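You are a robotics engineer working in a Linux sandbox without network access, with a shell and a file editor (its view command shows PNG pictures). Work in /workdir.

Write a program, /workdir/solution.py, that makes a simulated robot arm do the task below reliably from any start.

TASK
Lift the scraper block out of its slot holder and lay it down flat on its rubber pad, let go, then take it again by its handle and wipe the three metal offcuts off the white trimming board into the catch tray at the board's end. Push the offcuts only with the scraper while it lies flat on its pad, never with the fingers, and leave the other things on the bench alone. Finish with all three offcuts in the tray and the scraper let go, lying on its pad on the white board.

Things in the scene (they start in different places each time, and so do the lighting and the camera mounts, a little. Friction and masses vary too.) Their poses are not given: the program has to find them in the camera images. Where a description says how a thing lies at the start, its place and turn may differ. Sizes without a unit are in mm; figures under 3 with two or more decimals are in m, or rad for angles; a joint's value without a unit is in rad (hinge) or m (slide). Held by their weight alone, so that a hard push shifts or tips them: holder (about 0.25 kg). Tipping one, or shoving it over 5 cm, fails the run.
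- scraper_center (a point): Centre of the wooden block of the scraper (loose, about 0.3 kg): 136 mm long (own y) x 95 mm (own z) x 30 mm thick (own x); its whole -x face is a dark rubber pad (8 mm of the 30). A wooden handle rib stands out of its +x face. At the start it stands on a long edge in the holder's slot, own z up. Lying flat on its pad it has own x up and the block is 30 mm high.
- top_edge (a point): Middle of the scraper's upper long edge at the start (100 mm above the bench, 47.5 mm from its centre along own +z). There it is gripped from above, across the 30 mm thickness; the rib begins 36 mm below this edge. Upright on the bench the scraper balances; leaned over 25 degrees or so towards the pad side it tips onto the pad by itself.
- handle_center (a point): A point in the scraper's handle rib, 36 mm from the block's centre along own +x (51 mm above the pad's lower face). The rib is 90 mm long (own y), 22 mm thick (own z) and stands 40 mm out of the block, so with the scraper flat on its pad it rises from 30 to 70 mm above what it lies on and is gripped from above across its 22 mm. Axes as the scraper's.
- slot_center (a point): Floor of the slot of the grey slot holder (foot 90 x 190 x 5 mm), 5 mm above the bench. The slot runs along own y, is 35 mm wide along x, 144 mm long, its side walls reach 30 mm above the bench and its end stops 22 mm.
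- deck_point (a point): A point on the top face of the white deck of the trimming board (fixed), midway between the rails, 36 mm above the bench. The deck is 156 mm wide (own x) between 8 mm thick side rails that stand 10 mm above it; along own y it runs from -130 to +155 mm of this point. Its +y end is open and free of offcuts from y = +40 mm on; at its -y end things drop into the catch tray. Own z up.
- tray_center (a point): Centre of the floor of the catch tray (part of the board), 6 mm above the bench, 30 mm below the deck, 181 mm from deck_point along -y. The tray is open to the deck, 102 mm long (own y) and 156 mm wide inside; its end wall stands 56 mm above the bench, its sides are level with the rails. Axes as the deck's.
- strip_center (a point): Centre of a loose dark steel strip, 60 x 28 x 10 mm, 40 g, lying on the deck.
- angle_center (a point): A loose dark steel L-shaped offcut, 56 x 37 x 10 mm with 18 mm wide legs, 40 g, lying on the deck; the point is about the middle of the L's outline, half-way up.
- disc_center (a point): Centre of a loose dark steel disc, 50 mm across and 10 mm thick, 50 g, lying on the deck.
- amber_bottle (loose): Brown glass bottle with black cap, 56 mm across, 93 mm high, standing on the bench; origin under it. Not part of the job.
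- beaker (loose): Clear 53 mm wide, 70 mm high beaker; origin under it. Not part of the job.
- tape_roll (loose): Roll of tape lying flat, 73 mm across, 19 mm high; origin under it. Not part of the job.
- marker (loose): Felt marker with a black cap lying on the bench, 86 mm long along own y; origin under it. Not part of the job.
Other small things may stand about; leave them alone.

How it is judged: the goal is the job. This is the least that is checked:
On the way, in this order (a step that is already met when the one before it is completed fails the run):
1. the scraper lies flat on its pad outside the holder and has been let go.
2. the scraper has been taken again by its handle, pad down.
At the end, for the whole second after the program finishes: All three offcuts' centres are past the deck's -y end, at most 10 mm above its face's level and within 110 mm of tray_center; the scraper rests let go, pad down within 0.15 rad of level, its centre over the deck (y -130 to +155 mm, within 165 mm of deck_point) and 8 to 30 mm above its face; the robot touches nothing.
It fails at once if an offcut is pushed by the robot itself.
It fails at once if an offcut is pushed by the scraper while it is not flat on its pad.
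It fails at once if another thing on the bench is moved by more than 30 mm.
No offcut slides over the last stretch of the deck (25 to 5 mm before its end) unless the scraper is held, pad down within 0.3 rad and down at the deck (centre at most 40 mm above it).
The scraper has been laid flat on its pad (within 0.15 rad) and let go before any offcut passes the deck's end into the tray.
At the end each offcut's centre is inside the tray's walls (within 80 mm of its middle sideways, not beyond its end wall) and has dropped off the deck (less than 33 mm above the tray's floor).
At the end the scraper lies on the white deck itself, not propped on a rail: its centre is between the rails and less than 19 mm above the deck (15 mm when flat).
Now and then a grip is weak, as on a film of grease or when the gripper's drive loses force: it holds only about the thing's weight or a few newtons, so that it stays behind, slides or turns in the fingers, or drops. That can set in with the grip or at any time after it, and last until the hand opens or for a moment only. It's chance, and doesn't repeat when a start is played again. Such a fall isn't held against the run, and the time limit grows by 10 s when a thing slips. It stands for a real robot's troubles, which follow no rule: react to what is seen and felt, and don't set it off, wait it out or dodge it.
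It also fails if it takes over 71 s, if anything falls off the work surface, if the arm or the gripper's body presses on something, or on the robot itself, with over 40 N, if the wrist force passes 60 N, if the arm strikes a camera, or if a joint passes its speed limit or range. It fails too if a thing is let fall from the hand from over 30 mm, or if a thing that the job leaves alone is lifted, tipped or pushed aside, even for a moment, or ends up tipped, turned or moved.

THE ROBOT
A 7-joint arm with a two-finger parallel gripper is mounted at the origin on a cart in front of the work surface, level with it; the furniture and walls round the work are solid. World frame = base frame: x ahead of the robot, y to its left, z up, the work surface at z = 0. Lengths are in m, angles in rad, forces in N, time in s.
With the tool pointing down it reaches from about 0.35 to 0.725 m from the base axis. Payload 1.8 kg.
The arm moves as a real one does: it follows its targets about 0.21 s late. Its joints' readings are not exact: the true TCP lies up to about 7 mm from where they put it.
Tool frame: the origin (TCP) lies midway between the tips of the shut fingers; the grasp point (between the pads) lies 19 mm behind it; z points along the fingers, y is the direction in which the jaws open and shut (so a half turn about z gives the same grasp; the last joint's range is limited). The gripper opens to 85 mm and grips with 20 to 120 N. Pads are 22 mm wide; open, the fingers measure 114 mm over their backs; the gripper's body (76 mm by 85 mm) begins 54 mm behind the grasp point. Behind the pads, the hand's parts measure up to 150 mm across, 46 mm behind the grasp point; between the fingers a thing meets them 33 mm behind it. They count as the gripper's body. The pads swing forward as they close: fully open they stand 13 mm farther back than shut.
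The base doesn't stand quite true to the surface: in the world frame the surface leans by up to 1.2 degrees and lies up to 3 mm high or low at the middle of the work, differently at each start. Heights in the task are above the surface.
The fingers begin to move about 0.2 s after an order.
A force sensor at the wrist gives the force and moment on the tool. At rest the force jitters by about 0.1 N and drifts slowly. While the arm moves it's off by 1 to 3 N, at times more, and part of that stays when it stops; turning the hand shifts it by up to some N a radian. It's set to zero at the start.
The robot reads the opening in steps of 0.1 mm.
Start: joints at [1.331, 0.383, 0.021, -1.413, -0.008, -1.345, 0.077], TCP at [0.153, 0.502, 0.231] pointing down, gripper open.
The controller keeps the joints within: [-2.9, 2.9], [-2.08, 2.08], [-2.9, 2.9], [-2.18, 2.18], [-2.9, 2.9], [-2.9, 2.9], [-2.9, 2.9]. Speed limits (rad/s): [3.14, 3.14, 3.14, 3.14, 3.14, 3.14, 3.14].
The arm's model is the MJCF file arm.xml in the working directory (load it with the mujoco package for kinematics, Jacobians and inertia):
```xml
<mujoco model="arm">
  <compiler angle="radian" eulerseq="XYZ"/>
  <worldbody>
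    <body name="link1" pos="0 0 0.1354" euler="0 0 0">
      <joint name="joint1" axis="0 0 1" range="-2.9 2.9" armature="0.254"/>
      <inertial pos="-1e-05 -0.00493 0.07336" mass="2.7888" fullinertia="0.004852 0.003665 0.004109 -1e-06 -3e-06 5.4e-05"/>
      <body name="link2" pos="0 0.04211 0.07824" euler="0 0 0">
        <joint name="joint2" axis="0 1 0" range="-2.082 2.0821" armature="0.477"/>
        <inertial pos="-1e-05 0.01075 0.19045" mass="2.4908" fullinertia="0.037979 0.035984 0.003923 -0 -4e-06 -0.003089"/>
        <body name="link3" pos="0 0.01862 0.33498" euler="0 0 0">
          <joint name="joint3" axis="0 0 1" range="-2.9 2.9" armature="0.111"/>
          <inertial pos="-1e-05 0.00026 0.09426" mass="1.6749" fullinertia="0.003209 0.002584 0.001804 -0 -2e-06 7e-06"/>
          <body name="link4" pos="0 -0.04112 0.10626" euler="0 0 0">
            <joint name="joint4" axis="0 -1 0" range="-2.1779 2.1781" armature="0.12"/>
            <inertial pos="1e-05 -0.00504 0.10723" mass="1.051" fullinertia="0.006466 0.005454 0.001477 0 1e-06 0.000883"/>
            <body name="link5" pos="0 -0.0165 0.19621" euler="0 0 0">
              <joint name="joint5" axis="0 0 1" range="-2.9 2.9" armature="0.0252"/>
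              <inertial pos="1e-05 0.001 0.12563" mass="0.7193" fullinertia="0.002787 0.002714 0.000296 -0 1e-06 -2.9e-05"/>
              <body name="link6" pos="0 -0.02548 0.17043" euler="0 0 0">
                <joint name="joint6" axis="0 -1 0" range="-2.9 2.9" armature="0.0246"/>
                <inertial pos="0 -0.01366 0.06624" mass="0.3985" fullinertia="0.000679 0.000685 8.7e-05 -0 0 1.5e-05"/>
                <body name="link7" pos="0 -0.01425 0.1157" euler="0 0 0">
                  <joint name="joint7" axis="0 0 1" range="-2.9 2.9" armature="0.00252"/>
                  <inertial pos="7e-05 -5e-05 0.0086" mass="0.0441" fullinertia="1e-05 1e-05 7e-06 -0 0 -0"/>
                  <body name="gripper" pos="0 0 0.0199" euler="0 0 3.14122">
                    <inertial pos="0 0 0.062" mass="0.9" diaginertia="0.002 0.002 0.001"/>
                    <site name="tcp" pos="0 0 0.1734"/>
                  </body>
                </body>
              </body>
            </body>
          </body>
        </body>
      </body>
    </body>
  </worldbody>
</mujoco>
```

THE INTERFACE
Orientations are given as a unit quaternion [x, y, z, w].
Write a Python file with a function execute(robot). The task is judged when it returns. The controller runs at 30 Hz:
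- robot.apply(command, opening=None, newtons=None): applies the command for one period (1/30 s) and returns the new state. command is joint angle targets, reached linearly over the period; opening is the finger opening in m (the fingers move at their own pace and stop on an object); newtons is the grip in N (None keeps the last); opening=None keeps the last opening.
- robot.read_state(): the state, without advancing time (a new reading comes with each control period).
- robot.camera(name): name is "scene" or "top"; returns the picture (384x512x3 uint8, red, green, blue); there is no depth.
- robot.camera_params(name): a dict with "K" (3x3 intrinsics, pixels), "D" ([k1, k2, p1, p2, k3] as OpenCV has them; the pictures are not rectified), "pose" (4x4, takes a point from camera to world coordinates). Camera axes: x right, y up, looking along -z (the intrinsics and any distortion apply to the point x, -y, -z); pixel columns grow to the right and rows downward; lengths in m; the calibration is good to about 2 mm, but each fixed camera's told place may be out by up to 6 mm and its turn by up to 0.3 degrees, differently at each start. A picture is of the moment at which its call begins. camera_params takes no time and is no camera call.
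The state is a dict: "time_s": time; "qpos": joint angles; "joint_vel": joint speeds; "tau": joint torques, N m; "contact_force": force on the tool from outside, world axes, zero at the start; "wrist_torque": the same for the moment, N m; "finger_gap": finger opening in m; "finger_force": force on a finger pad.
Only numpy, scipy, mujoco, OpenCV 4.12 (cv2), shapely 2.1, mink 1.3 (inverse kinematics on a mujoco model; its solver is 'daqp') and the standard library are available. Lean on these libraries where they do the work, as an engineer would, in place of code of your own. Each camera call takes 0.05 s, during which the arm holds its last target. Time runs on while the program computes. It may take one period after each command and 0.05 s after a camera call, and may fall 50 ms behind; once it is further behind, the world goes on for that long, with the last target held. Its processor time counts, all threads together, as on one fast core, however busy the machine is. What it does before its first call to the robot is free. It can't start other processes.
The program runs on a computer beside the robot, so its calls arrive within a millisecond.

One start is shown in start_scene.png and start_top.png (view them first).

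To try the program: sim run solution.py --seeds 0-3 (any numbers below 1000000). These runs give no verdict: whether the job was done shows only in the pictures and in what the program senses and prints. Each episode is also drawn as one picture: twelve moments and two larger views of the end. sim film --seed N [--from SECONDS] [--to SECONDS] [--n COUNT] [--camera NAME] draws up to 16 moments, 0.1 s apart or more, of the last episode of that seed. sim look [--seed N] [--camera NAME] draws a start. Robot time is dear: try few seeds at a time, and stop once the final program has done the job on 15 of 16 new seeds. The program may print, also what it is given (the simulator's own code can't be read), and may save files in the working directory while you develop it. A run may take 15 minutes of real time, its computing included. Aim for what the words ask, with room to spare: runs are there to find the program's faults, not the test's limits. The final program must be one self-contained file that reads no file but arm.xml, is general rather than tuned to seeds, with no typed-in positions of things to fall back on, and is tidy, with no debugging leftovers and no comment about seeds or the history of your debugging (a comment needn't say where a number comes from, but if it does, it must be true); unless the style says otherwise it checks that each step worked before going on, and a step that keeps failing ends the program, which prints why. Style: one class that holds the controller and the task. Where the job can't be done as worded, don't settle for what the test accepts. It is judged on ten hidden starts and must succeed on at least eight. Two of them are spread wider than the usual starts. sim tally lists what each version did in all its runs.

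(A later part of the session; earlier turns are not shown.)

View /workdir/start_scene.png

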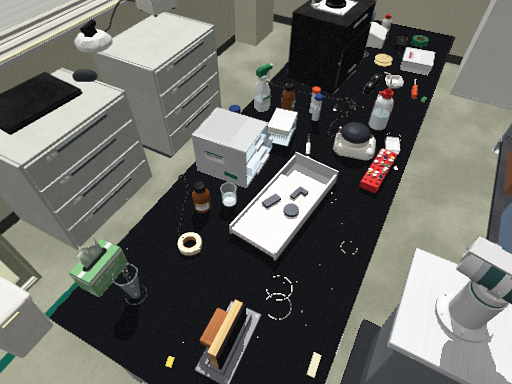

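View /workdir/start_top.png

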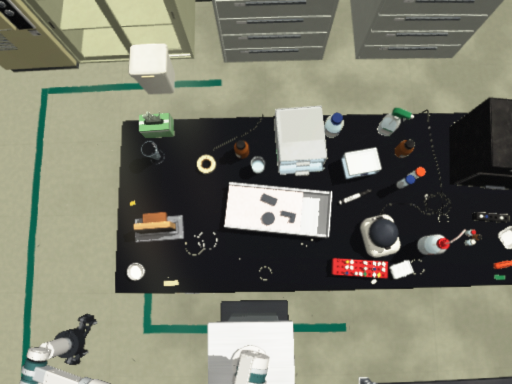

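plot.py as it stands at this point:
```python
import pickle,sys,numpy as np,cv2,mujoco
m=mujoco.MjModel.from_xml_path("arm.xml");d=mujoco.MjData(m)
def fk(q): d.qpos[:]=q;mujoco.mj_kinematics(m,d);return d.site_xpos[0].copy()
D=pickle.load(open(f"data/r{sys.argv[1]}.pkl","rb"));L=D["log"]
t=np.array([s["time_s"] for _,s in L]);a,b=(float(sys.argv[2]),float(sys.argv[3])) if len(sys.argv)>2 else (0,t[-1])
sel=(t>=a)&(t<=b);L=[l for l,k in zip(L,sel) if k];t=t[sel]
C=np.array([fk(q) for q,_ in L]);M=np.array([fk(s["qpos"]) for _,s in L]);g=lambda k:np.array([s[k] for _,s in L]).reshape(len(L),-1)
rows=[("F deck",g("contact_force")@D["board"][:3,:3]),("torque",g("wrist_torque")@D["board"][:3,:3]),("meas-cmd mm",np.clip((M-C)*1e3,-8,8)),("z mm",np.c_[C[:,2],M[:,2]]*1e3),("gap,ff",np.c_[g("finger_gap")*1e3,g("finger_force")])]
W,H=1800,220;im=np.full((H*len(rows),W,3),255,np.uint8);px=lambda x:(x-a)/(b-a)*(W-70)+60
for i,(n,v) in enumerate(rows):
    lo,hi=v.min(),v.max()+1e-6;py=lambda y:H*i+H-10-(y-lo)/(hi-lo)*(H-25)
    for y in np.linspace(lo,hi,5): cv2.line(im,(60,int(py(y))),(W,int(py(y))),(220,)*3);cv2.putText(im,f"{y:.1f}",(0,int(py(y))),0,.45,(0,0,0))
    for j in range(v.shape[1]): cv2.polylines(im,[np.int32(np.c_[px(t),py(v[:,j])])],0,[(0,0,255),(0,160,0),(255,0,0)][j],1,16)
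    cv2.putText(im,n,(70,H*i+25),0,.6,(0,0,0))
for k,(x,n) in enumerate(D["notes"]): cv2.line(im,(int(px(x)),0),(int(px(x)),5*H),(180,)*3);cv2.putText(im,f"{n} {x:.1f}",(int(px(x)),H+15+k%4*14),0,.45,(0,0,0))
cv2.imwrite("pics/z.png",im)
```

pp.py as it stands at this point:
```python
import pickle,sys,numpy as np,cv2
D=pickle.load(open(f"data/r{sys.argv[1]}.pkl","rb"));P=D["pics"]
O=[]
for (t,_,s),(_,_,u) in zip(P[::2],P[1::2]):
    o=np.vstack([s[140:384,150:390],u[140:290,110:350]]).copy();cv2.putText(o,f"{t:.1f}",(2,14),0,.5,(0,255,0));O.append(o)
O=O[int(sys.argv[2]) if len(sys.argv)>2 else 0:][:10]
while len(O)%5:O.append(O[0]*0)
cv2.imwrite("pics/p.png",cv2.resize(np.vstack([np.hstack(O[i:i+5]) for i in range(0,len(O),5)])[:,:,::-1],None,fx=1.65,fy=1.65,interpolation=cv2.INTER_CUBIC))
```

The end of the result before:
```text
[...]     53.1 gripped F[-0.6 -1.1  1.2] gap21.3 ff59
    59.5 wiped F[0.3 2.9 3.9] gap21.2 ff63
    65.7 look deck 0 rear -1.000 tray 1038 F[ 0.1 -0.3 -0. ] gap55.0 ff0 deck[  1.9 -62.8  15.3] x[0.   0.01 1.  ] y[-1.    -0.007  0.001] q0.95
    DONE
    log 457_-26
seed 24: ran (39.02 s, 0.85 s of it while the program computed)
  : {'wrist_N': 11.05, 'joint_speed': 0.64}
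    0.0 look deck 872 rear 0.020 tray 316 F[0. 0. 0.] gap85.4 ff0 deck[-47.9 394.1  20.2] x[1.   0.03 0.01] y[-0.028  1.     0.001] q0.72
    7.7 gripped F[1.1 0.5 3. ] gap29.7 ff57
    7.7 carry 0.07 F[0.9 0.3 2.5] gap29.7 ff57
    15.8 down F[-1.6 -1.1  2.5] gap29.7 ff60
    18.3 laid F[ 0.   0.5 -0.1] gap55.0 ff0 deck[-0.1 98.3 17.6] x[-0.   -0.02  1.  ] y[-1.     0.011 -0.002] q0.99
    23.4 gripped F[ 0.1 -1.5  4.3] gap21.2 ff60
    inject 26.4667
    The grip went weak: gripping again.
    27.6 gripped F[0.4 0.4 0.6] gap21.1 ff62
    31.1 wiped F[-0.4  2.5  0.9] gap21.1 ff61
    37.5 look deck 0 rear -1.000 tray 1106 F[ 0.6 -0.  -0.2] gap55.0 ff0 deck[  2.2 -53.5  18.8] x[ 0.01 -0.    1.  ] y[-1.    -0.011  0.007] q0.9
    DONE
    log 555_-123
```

```bash
cd /workdir; grep -c . out.txt; python - <<'E'
import pickle,numpy as np
np.set_printoptions(suppress=True,linewidth=150)
D=pickle.load(open("data/r457_-26.pkl","rb"));L=D["log"]
v=np.array([np.abs(s["joint_vel"]).max() for _,s in L]);print(L[v.argmax()][1]["time_s"],L[v.argmax()][1]["joint_vel"].round(1))
for q,s in L[::12]:
    if 16<s["time_s"]<32: print(round(s["time_s"],1),q.round(2))
D=pickle.load(open("data/r559_19.pkl","rb"));print(D["notes"])
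E
python plot.py 559_19 8 36; sim film --seed 22 --from 9.4 --to 22 --n 16; python pp.py 457_-26
```

View /workdir/pics/z.png

View /workdir/pics/p.png

```text
22
10.4417 [-0.2 -0.3  0.  -0.5 -0.   0.1 -3. ]
16.6 [ 1.35  0.39  0.   -1.41  0.01 -1.34  0.07]
17.0 [ 1.16  0.35  0.   -1.5   0.16 -1.32 -0.05]
17.4 [ 0.52  0.3   0.   -1.77  0.56 -1.21 -0.47]
17.8 [-0.05  0.36  0.01 -1.97  0.96 -1.06 -0.85]
18.2 [-0.18  0.39  0.01 -2.02  1.1  -0.99 -0.96]
18.6 [-0.1   0.46  0.01 -2.03  1.2  -0.92 -1.03]
19.0 [-0.05  0.51  0.01 -2.02  1.26 -0.87 -1.06]
19.4 [-0.05  0.51  0.01 -2.02  1.26 -0.87 -1.06]
19.8 [-0.05  0.51  0.01 -2.02  1.26 -0.87 -1.06]
20.2 [-0.05  0.51  0.01 -2.02  1.26 -0.87 -1.06]
20.6 [-0.05  0.37  0.01 -1.98  1.14 -0.94 -0.85]
21.0 [-0.03  0.27  0.01 -1.93  1.04 -1.   -0.68]
21.4 [-0.03  0.27  0.01 -1.93  1.04 -1.   -0.68]
21.8 [-0.03  0.27  0.01 -1.92  1.03 -1.   -0.7 ]
22.2 [ 0.    0.31  0.   -1.77  0.77 -1.11 -1.09]
22.6 [ 0.12  0.36  0.   -1.58  0.35 -1.23 -1.91]
23.0 [ 0.24  0.36  0.   -1.57  0.05 -1.22 -2.51]
23.4 [ 0.26  0.36 -0.   -1.58 -0.01 -1.21 -2.61]
23.8 [ 0.26  0.36 -0.   -1.58 -0.01 -1.21 -2.61]
24.2 [ 0.26  0.36 -0.   -1.58 -0.01 -1.2  -2.61]
24.6 [ 0.26  0.37 -0.   -1.6  -0.01 -1.18 -2.61]
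25.0 [ 0.26  0.38 -0.   -1.62 -0.01 -1.15 -2.61]
25.4 [ 0.26  0.39 -0.   -1.63 -0.01 -1.13 -2.61]
25.8 [ 0.26  0.4  -0.   -1.65 -0.01 -1.1  -2.61]
26.2 [ 0.26  0.41 -0.   -1.66 -0.01 -1.08 -2.61]
26.6 [ 0.26  0.42 -0.   -1.68 -0.01 -1.05 -2.61]
27.0 [ 0.26  0.43 -0.   -1.69 -0.01 -1.03 -2.61]
27.4 [ 0.26  0.44 -0.   -1.7  -0.01 -1.   -2.61]
27.8 [ 0.26  0.43 -0.   -1.7  -0.01 -1.01 -2.61]
28.2 [ 0.26  0.42 -0.   -1.68 -0.01 -1.05 -2.61]
28.6 [ 0.26  0.38 -0.   -1.63 -0.01 -1.13 -2.61]
29.0 [ 0.26  0.36 -0.   -1.58 -0.01 -1.21 -2.61]
29.4 [ 0.31  0.33 -0.   -1.62 -0.01 -1.2  -2.47]
29.8 [ 0.53  0.24 -0.   -1.71 -0.   -1.2  -1.93]
30.2 [ 0.89  0.21  0.   -1.71  0.   -1.22 -1.1 ]
30.6 [ 1.2   0.3   0.   -1.57  0.01 -1.28 -0.35]
31.0 [ 1.33  0.38  0.   -1.43  0.01 -1.33  0.02]
31.7 [ 1.35  0.39  0.   -1.41  0.01 -1.34  0.07]
[(0.0, 'look deck 833 rear 0.018 tray 0'), (5.3, 'probed 0.0015'), (7.8667, 'gripped'), (7.9, 'carry 0.07'), (12.8667, 'look deck 831 rear 0.018 tray 0'), (17.2, 'probed 0.0069'), (21.8667, 'look deck 833 rear 0.018 tray 0'), (26.225, 'probed 0.0068'), (30.925, 'look deck 833 rear 0.018 tray 0'), (34.5833, 'gripped'), (34.6167, 'carry 0.12'), (38.2833, 'hover'), (39.6167, 'hover'), (41.1833, 'down'), (43.2833, 'laid'), (46.7167, 'probed -0.0024'), (48.15, 'gripped'), (54.65, 'wiped'), (60.95, 'look deck 0 rear -1.000 tray 927')]
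picture: /workdir/pics/part_1_22.png
```

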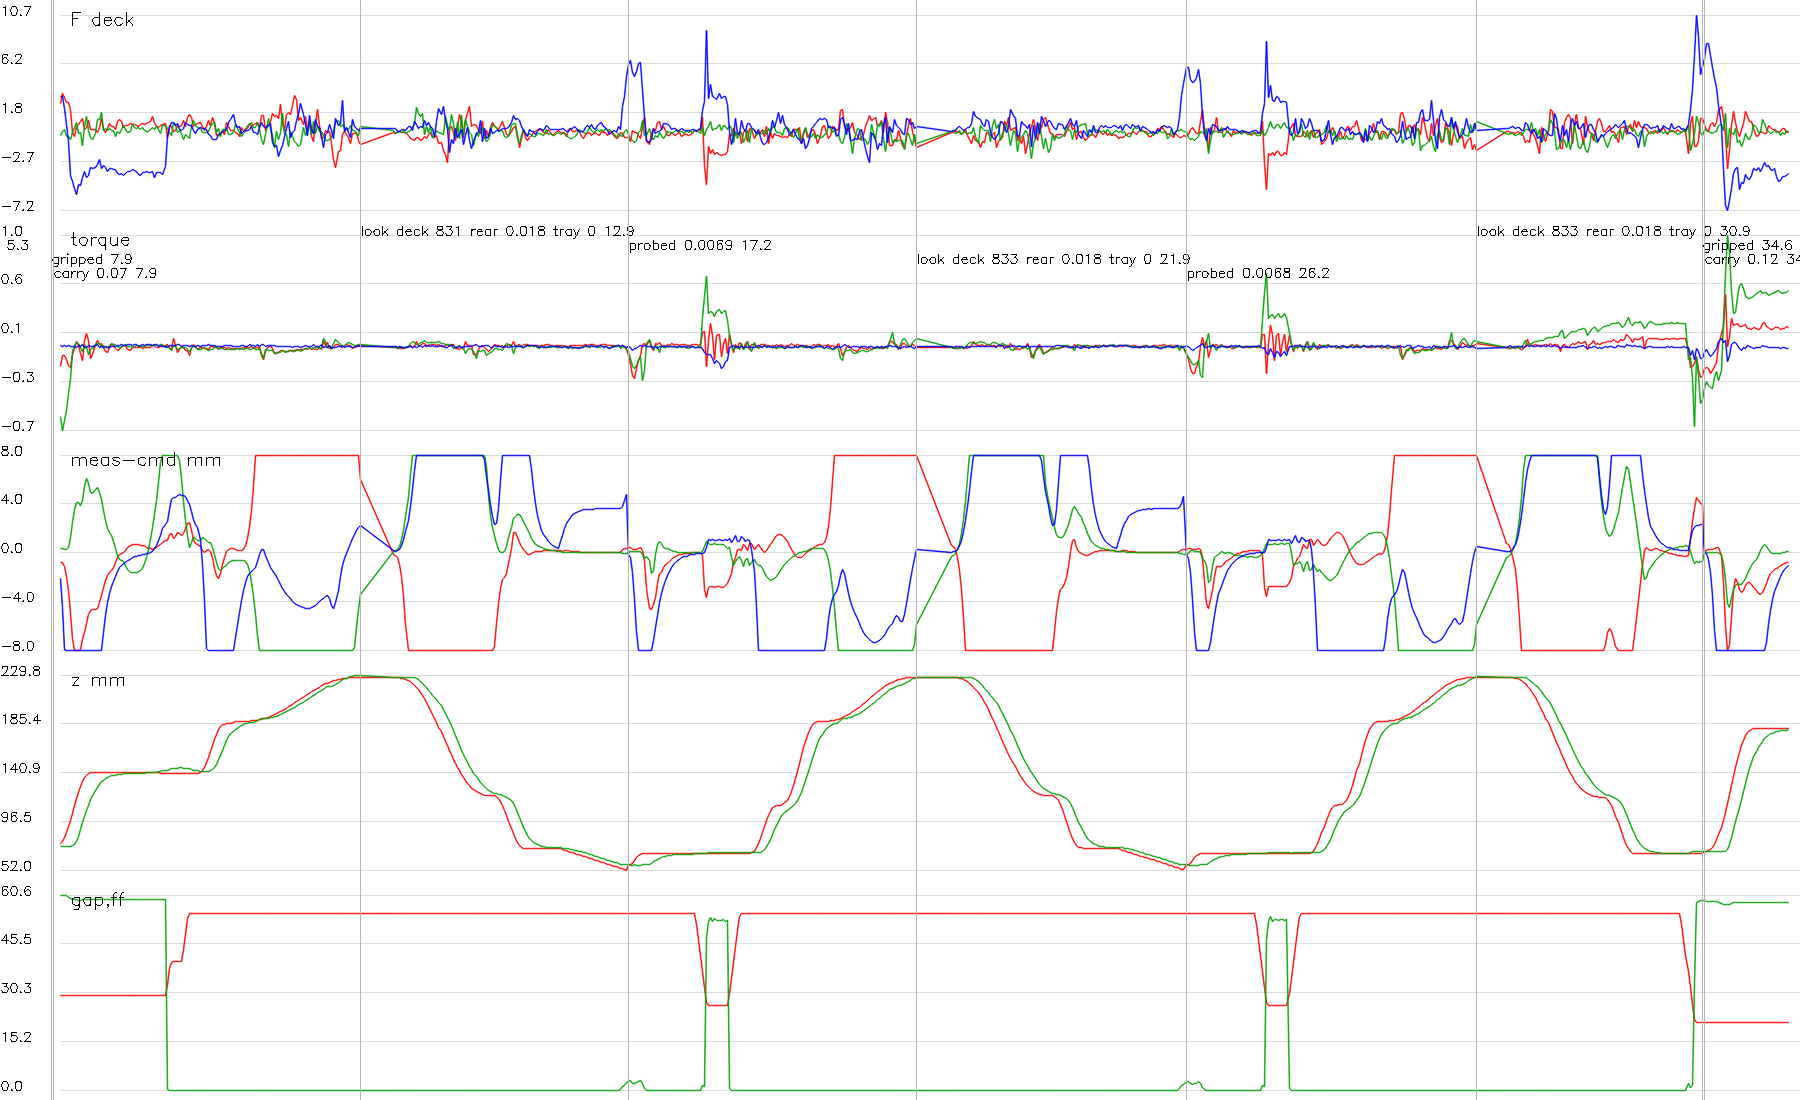

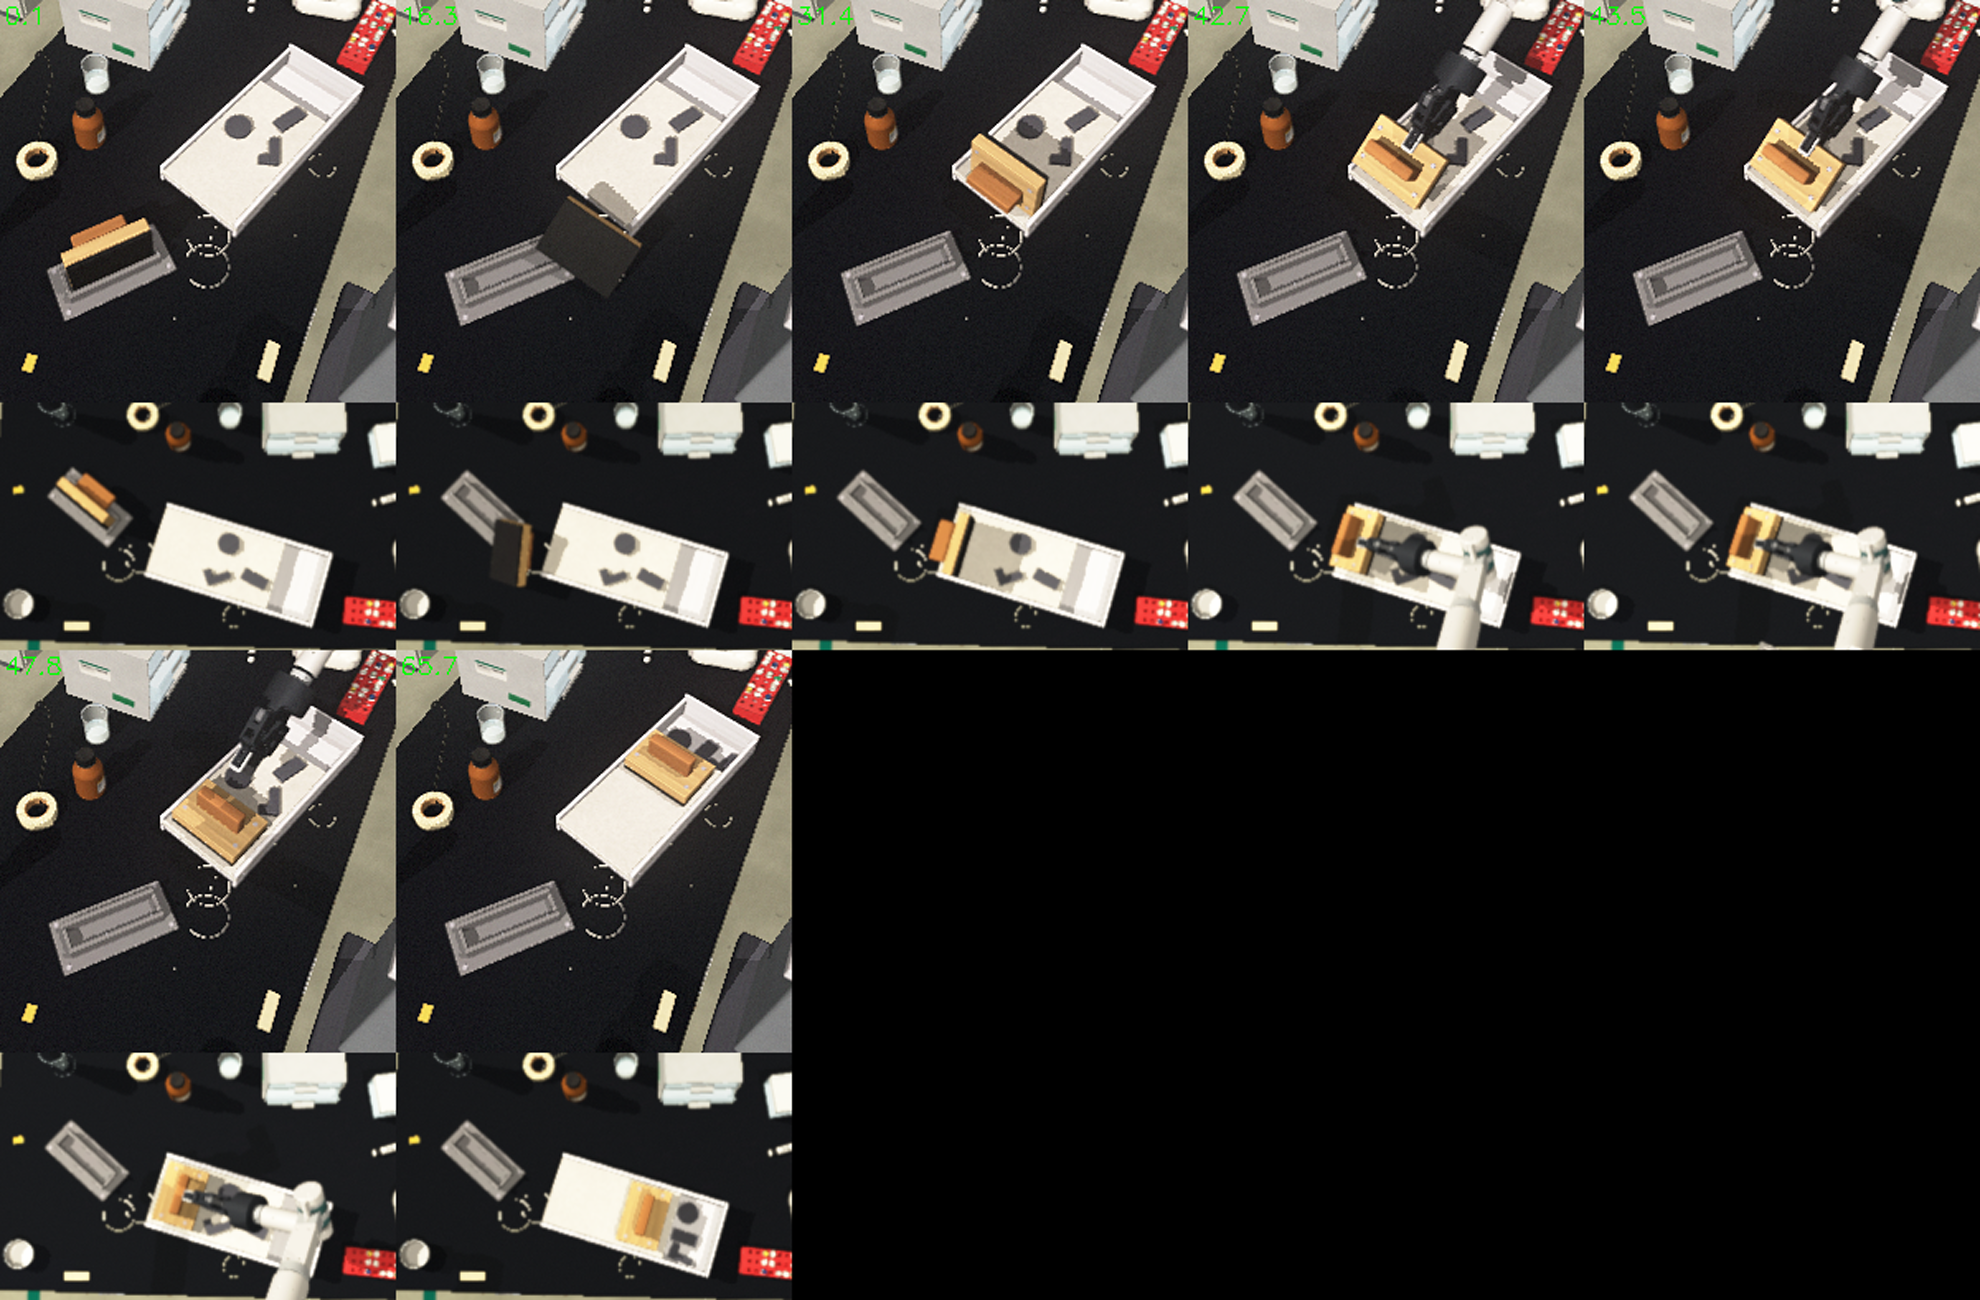

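```bash
cd /workdir; python - <<'E'
import pickle,numpy as np,glob
np.set_printoptions(suppress=True,linewidth=150)
D=pickle.load(open("data/r457_-26.pkl","rb"));L=D["log"]
for q,s in L:
    if 9.2<s["time_s"]<11.6: print(round(s["time_s"],2),q.round(2),s["qpos"][6].round(3),s["joint_vel"][6].round(2))
for f in glob.glob("data/r*.pkl"):
    L=pickle.load(open(f,"rb"))["log"];print(f,np.abs([s["qpos"] for _,s in L]).max(0).round(2))
E
```

```text
9.21 [ 0.52  0.71 -0.   -1.13 -0.01 -1.3   2.75] 2.75 -0.0
9.24 [ 0.52  0.71 -0.   -1.13 -0.01 -1.3   2.75] 2.75 -0.0
9.28 [ 0.52  0.71 -0.   -1.13 -0.01 -1.3   2.75] 2.75 -0.0
9.31 [ 0.52  0.71 -0.   -1.13 -0.01 -1.3   2.75] 2.75 0.0
9.34 [ 0.52  0.71 -0.   -1.13 -0.01 -1.3   2.75] 2.75 0.0
9.38 [ 0.52  0.7  -0.   -1.13 -0.01 -1.3   2.74] 2.75 0.0
9.41 [ 0.52  0.7  -0.   -1.13 -0.01 -1.3   2.74] 2.75 0.0
9.44 [ 0.52  0.7  -0.   -1.14 -0.01 -1.3   2.73] 2.749 -0.04
9.47 [ 0.52  0.7  -0.   -1.14 -0.01 -1.3   2.72] 2.748 -0.06
9.51 [ 0.52  0.7  -0.   -1.14 -0.01 -1.29  2.71] 2.745 -0.09
9.54 [ 0.52  0.7  -0.   -1.15 -0.01 -1.29  2.69] 2.741 -0.14
9.57 [ 0.52  0.69 -0.   -1.16 -0.01 -1.29  2.67] 2.735 -0.18
9.61 [ 0.51  0.69 -0.   -1.16 -0.01 -1.29  2.65] 2.728 -0.25
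9.64 [ 0.51  0.68 -0.   -1.17 -0.01 -1.28  2.63] 2.718 -0.31
9.68 [ 0.51  0.68 -0.   -1.18 -0.01 -1.28  2.6 ] 2.706 -0.38
9.71 [ 0.51  0.67 -0.   -1.19 -0.01 -1.27  2.56] 2.692 -0.45
9.74 [ 0.5   0.67 -0.   -1.2  -0.01 -1.27  2.53] 2.675 -0.54
9.78 [ 0.5   0.66 -0.   -1.22 -0.01 -1.26  2.49] 2.655 -0.63
9.81 [ 0.49  0.65 -0.   -1.23 -0.01 -1.26  2.44] 2.631 -0.72
9.84 [ 0.49  0.65 -0.   -1.24 -0.01 -1.25  2.4 ] 2.605 -0.81
9.88 [ 0.48  0.64 -0.   -1.26 -0.01 -1.25  2.35] 2.576 -0.9
9.91 [ 0.48  0.63 -0.   -1.27 -0.01 -1.24  2.3 ] 2.544 -1.0
9.94 [ 0.47  0.62 -0.   -1.29 -0.01 -1.23  2.24] 2.509 -1.09
9.97 [ 0.47  0.61 -0.   -1.3  -0.01 -1.23  2.18] 2.47 -1.18
10.01 [ 0.46  0.6  -0.   -1.32 -0.01 -1.22  2.12] 2.428 -1.3
10.04 [ 0.45  0.59 -0.   -1.34 -0.01 -1.21  2.06] 2.382 -1.39
10.07 [ 0.45  0.58 -0.   -1.35 -0.01 -1.2   2.  ] 2.334 -1.47
10.11 [ 0.44  0.57 -0.   -1.37 -0.01 -1.2   1.93] 2.283 -1.55
10.14 [ 0.43  0.56 -0.   -1.39 -0.01 -1.19  1.87] 2.23 -1.63
10.18 [ 0.42  0.55 -0.   -1.4  -0.01 -1.18  1.8 ] 2.174 -1.7
10.21 [ 0.42  0.55 -0.   -1.42 -0.01 -1.18  1.73] 2.115 -1.76
10.24 [ 0.41  0.54 -0.   -1.44 -0.01 -1.17  1.66] 2.055 -1.82
10.28 [ 0.4   0.53 -0.   -1.45 -0.01 -1.16  1.59] 1.993 -1.87
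10.31 [ 0.39  0.52 -0.   -1.47 -0.01 -1.16  1.52] 1.93 -1.92
10.34 [ 0.38  0.51 -0.   -1.48 -0.01 -1.15  1.45] 1.864 -1.96
10.38 [ 0.37  0.5  -0.   -1.5  -0.01 -1.14  1.39] 1.798 -1.99
10.41 [ 0.37  0.49 -0.   -1.51 -0.01 -1.14  1.32] 1.731 -2.01
10.44 [ 0.36  0.48 -0.   -1.53 -0.01 -1.13  1.25] 1.659 -2.95
10.47 [ 0.35  0.48 -0.   -1.54 -0.01 -1.13  1.19] 1.592 -1.77
10.51 [ 0.34  0.47 -0.   -1.55 -0.01 -1.12  1.13] 1.531 -1.87
10.54 [ 0.33  0.46 -0.   -1.56 -0.01 -1.12  1.07] 1.467 -1.95
10.57 [ 0.33  0.45 -0.   -1.57 -0.01 -1.12  1.01] 1.4 -1.99
10.61 [ 0.32  0.45 -0.   -1.58 -0.01 -1.11  0.96] 1.333 -1.98
10.64 [ 0.31  0.44 -0.   -1.59 -0.01 -1.11  0.91] 1.267 -1.94
10.68 [ 0.3   0.44 -0.   -1.6  -0.01 -1.1   0.86] 1.203 -1.9
10.71 [ 0.3   0.43 -0.   -1.61 -0.01 -1.1   0.81] 1.14 -1.84
10.74 [ 0.29  0.43 -0.   -1.62 -0.01 -1.1   0.77] 1.083 -1.69
10.78 [ 0.29  0.42 -0.   -1.62 -0.01 -1.1   0.73] 1.027 -1.61
10.81 [ 0.28  0.42 -0.   -1.63 -0.01 -1.09  0.7 ] 0.974 -1.54
10.84 [ 0.28  0.42 -0.   -1.64 -0.01 -1.09  0.67] 0.924 -1.45
10.88 [ 0.27  0.41 -0.   -1.64 -0.01 -1.09  0.64] 0.877 -1.36
10.91 [ 0.27  0.41 -0.   -1.64 -0.01 -1.09  0.62] 0.833 -1.26
10.94 [ 0.27  0.41 -0.   -1.65 -0.01 -1.09  0.6 ] 0.792 -1.16
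10.97 [ 0.26  0.41 -0.   -1.65 -0.01 -1.09  0.58] 0.754 -1.06
11.01 [ 0.26  0.41 -0.   -1.65 -0.01 -1.09  0.57] 0.72 -0.96
11.04 [ 0.26  0.41 -0.   -1.65 -0.01 -1.09  0.56] 0.689 -0.86
11.07 [ 0.26  0.4  -0.   -1.66 -0.01 -1.08  0.55] 0.661 -0.76
11.11 [ 0.26  0.4  -0.   -1.66 -0.01 -1.08  0.54] 0.637 -0.66
11.14 [ 0.26  0.4  -0.   -1.66 -0.01 -1.08  0.54] 0.616 -0.57
11.18 [ 0.26  0.4  -0.   -1.66 -0.01 -1.08  0.54] 0.598 -0.47
11.21 [ 0.26  0.4  -0.   -1.66 -0.01 -1.08  0.54] 0.583 -0.39
11.24 [ 0.26  0.4  -0.   -1.66 -0.01 -1.08  0.54] 0.571 -0.32
11.28 [ 0.26  0.4  -0.   -1.66 -0.01 -1.08  0.54] 0.561 -0.22
11.31 [ 0.26  0.4  -0.   -1.66 -0.01 -1.08  0.53] 0.554 -0.17
11.34 [ 0.26  0.4  -0.   -1.66 -0.01 -1.08  0.53] 0.549 -0.13
11.38 [ 0.26  0.4  -0.   -1.66 -0.01 -1.09  0.53] 0.545 -0.1
11.41 [ 0.25  0.4  -0.   -1.66 -0.   -1.09  0.53] 0.541 -0.08
11.44 [ 0.25  0.41 -0.   -1.65 -0.   -1.09  0.53] 0.539 -0.07
11.47 [ 0.25  0.41  0.   -1.65  0.   -1.09  0.52] 0.536 -0.07
11.51 [ 0.25  0.41  0.   -1.65  0.01 -1.09  0.51] 0.533 -0.08
11.54 [ 0.24  0.41  0.   -1.65  0.02 -1.1   0.5 ] 0.531 -0.09
11.57 [ 0.24  0.41  0.   -1.64  0.03 -1.1   0.49] 0.527 -0.11
data/r521_-97.pkl [1.34 0.73 0.03 1.86 0.86 1.51 1.95]
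data/r511_-111.pkl [1.33 0.74 0.03 1.87 0.78 1.56 2.72]
data/r559_19.pkl [1.35 0.73 0.03 1.73 0.46 1.36 2.52]
data/r614_-17.pkl [1.33 0.82 0.03 1.48 1.11 1.53 2.81]
data/r489_-40.pkl [1.35 0.72 0.03 1.88 1.05 1.34 1.77]
data/r504_50.pkl [1.34 0.9  0.03 1.82 1.15 1.45 2.25]
data/r473_-80.pkl [1.35 0.78 0.03 1.91 0.67 1.77 2.3 ]
data/r554_-155.pkl [1.35 0.86 0.03 2.01 1.62 1.63 2.44]
data/r470_-13.pkl [1.35 0.74 0.03 1.88 1.01 1.38 1.74]
data/r502_52.pkl [1.34 0.83 1.21 1.84 1.12 1.46 2.82]
data/r527_-47.pkl [1.34 0.75 0.03 1.83 1.02 1.34 2.42]
data/r514_-96.pkl [1.34 0.77 0.03 1.86 0.82 1.56 2.3 ]
data/r555_-123.pkl [1.33 0.81 0.03 1.83 0.8  1.59 2.1 ]
data/r541_-26.pkl [1.34 0.77 0.03 1.77 0.78 1.6  1.67]
data/r565_-54.pkl [1.34 0.86 0.03 1.76 0.77 1.69 2.33]
data/r598_-103.pkl [1.34 0.8  0.03 1.8  0.95 1.45 2.82]
data/r621_13.pkl [1.33 0.81 0.03 1.7  1.02 1.38 2.74]
data/r545_-93.pkl [1.34 0.85 0.03 1.81 0.82 1.79 2.27]
data/r557_-67.pkl [1.35 0.58 0.03 1.63 0.02 1.34 1.47]
data/r494_-22.pkl [1.35 0.76 1.1  1.93 1.03 1.34 2.82]
data/r457_-26.pkl [1.35 0.76 0.03 2.02 1.26 1.36 2.76]
data/r566_16.pkl [1.33 0.71 0.03 1.75 1.01 1.34 2.59]
data/r540_-103.pkl [1.33 0.74 0.03 1.84 0.9  1.44 2.23]
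data/r537_-60.pkl [1.34 0.73 0.03 1.84 0.97 1.34 1.7 ]
```

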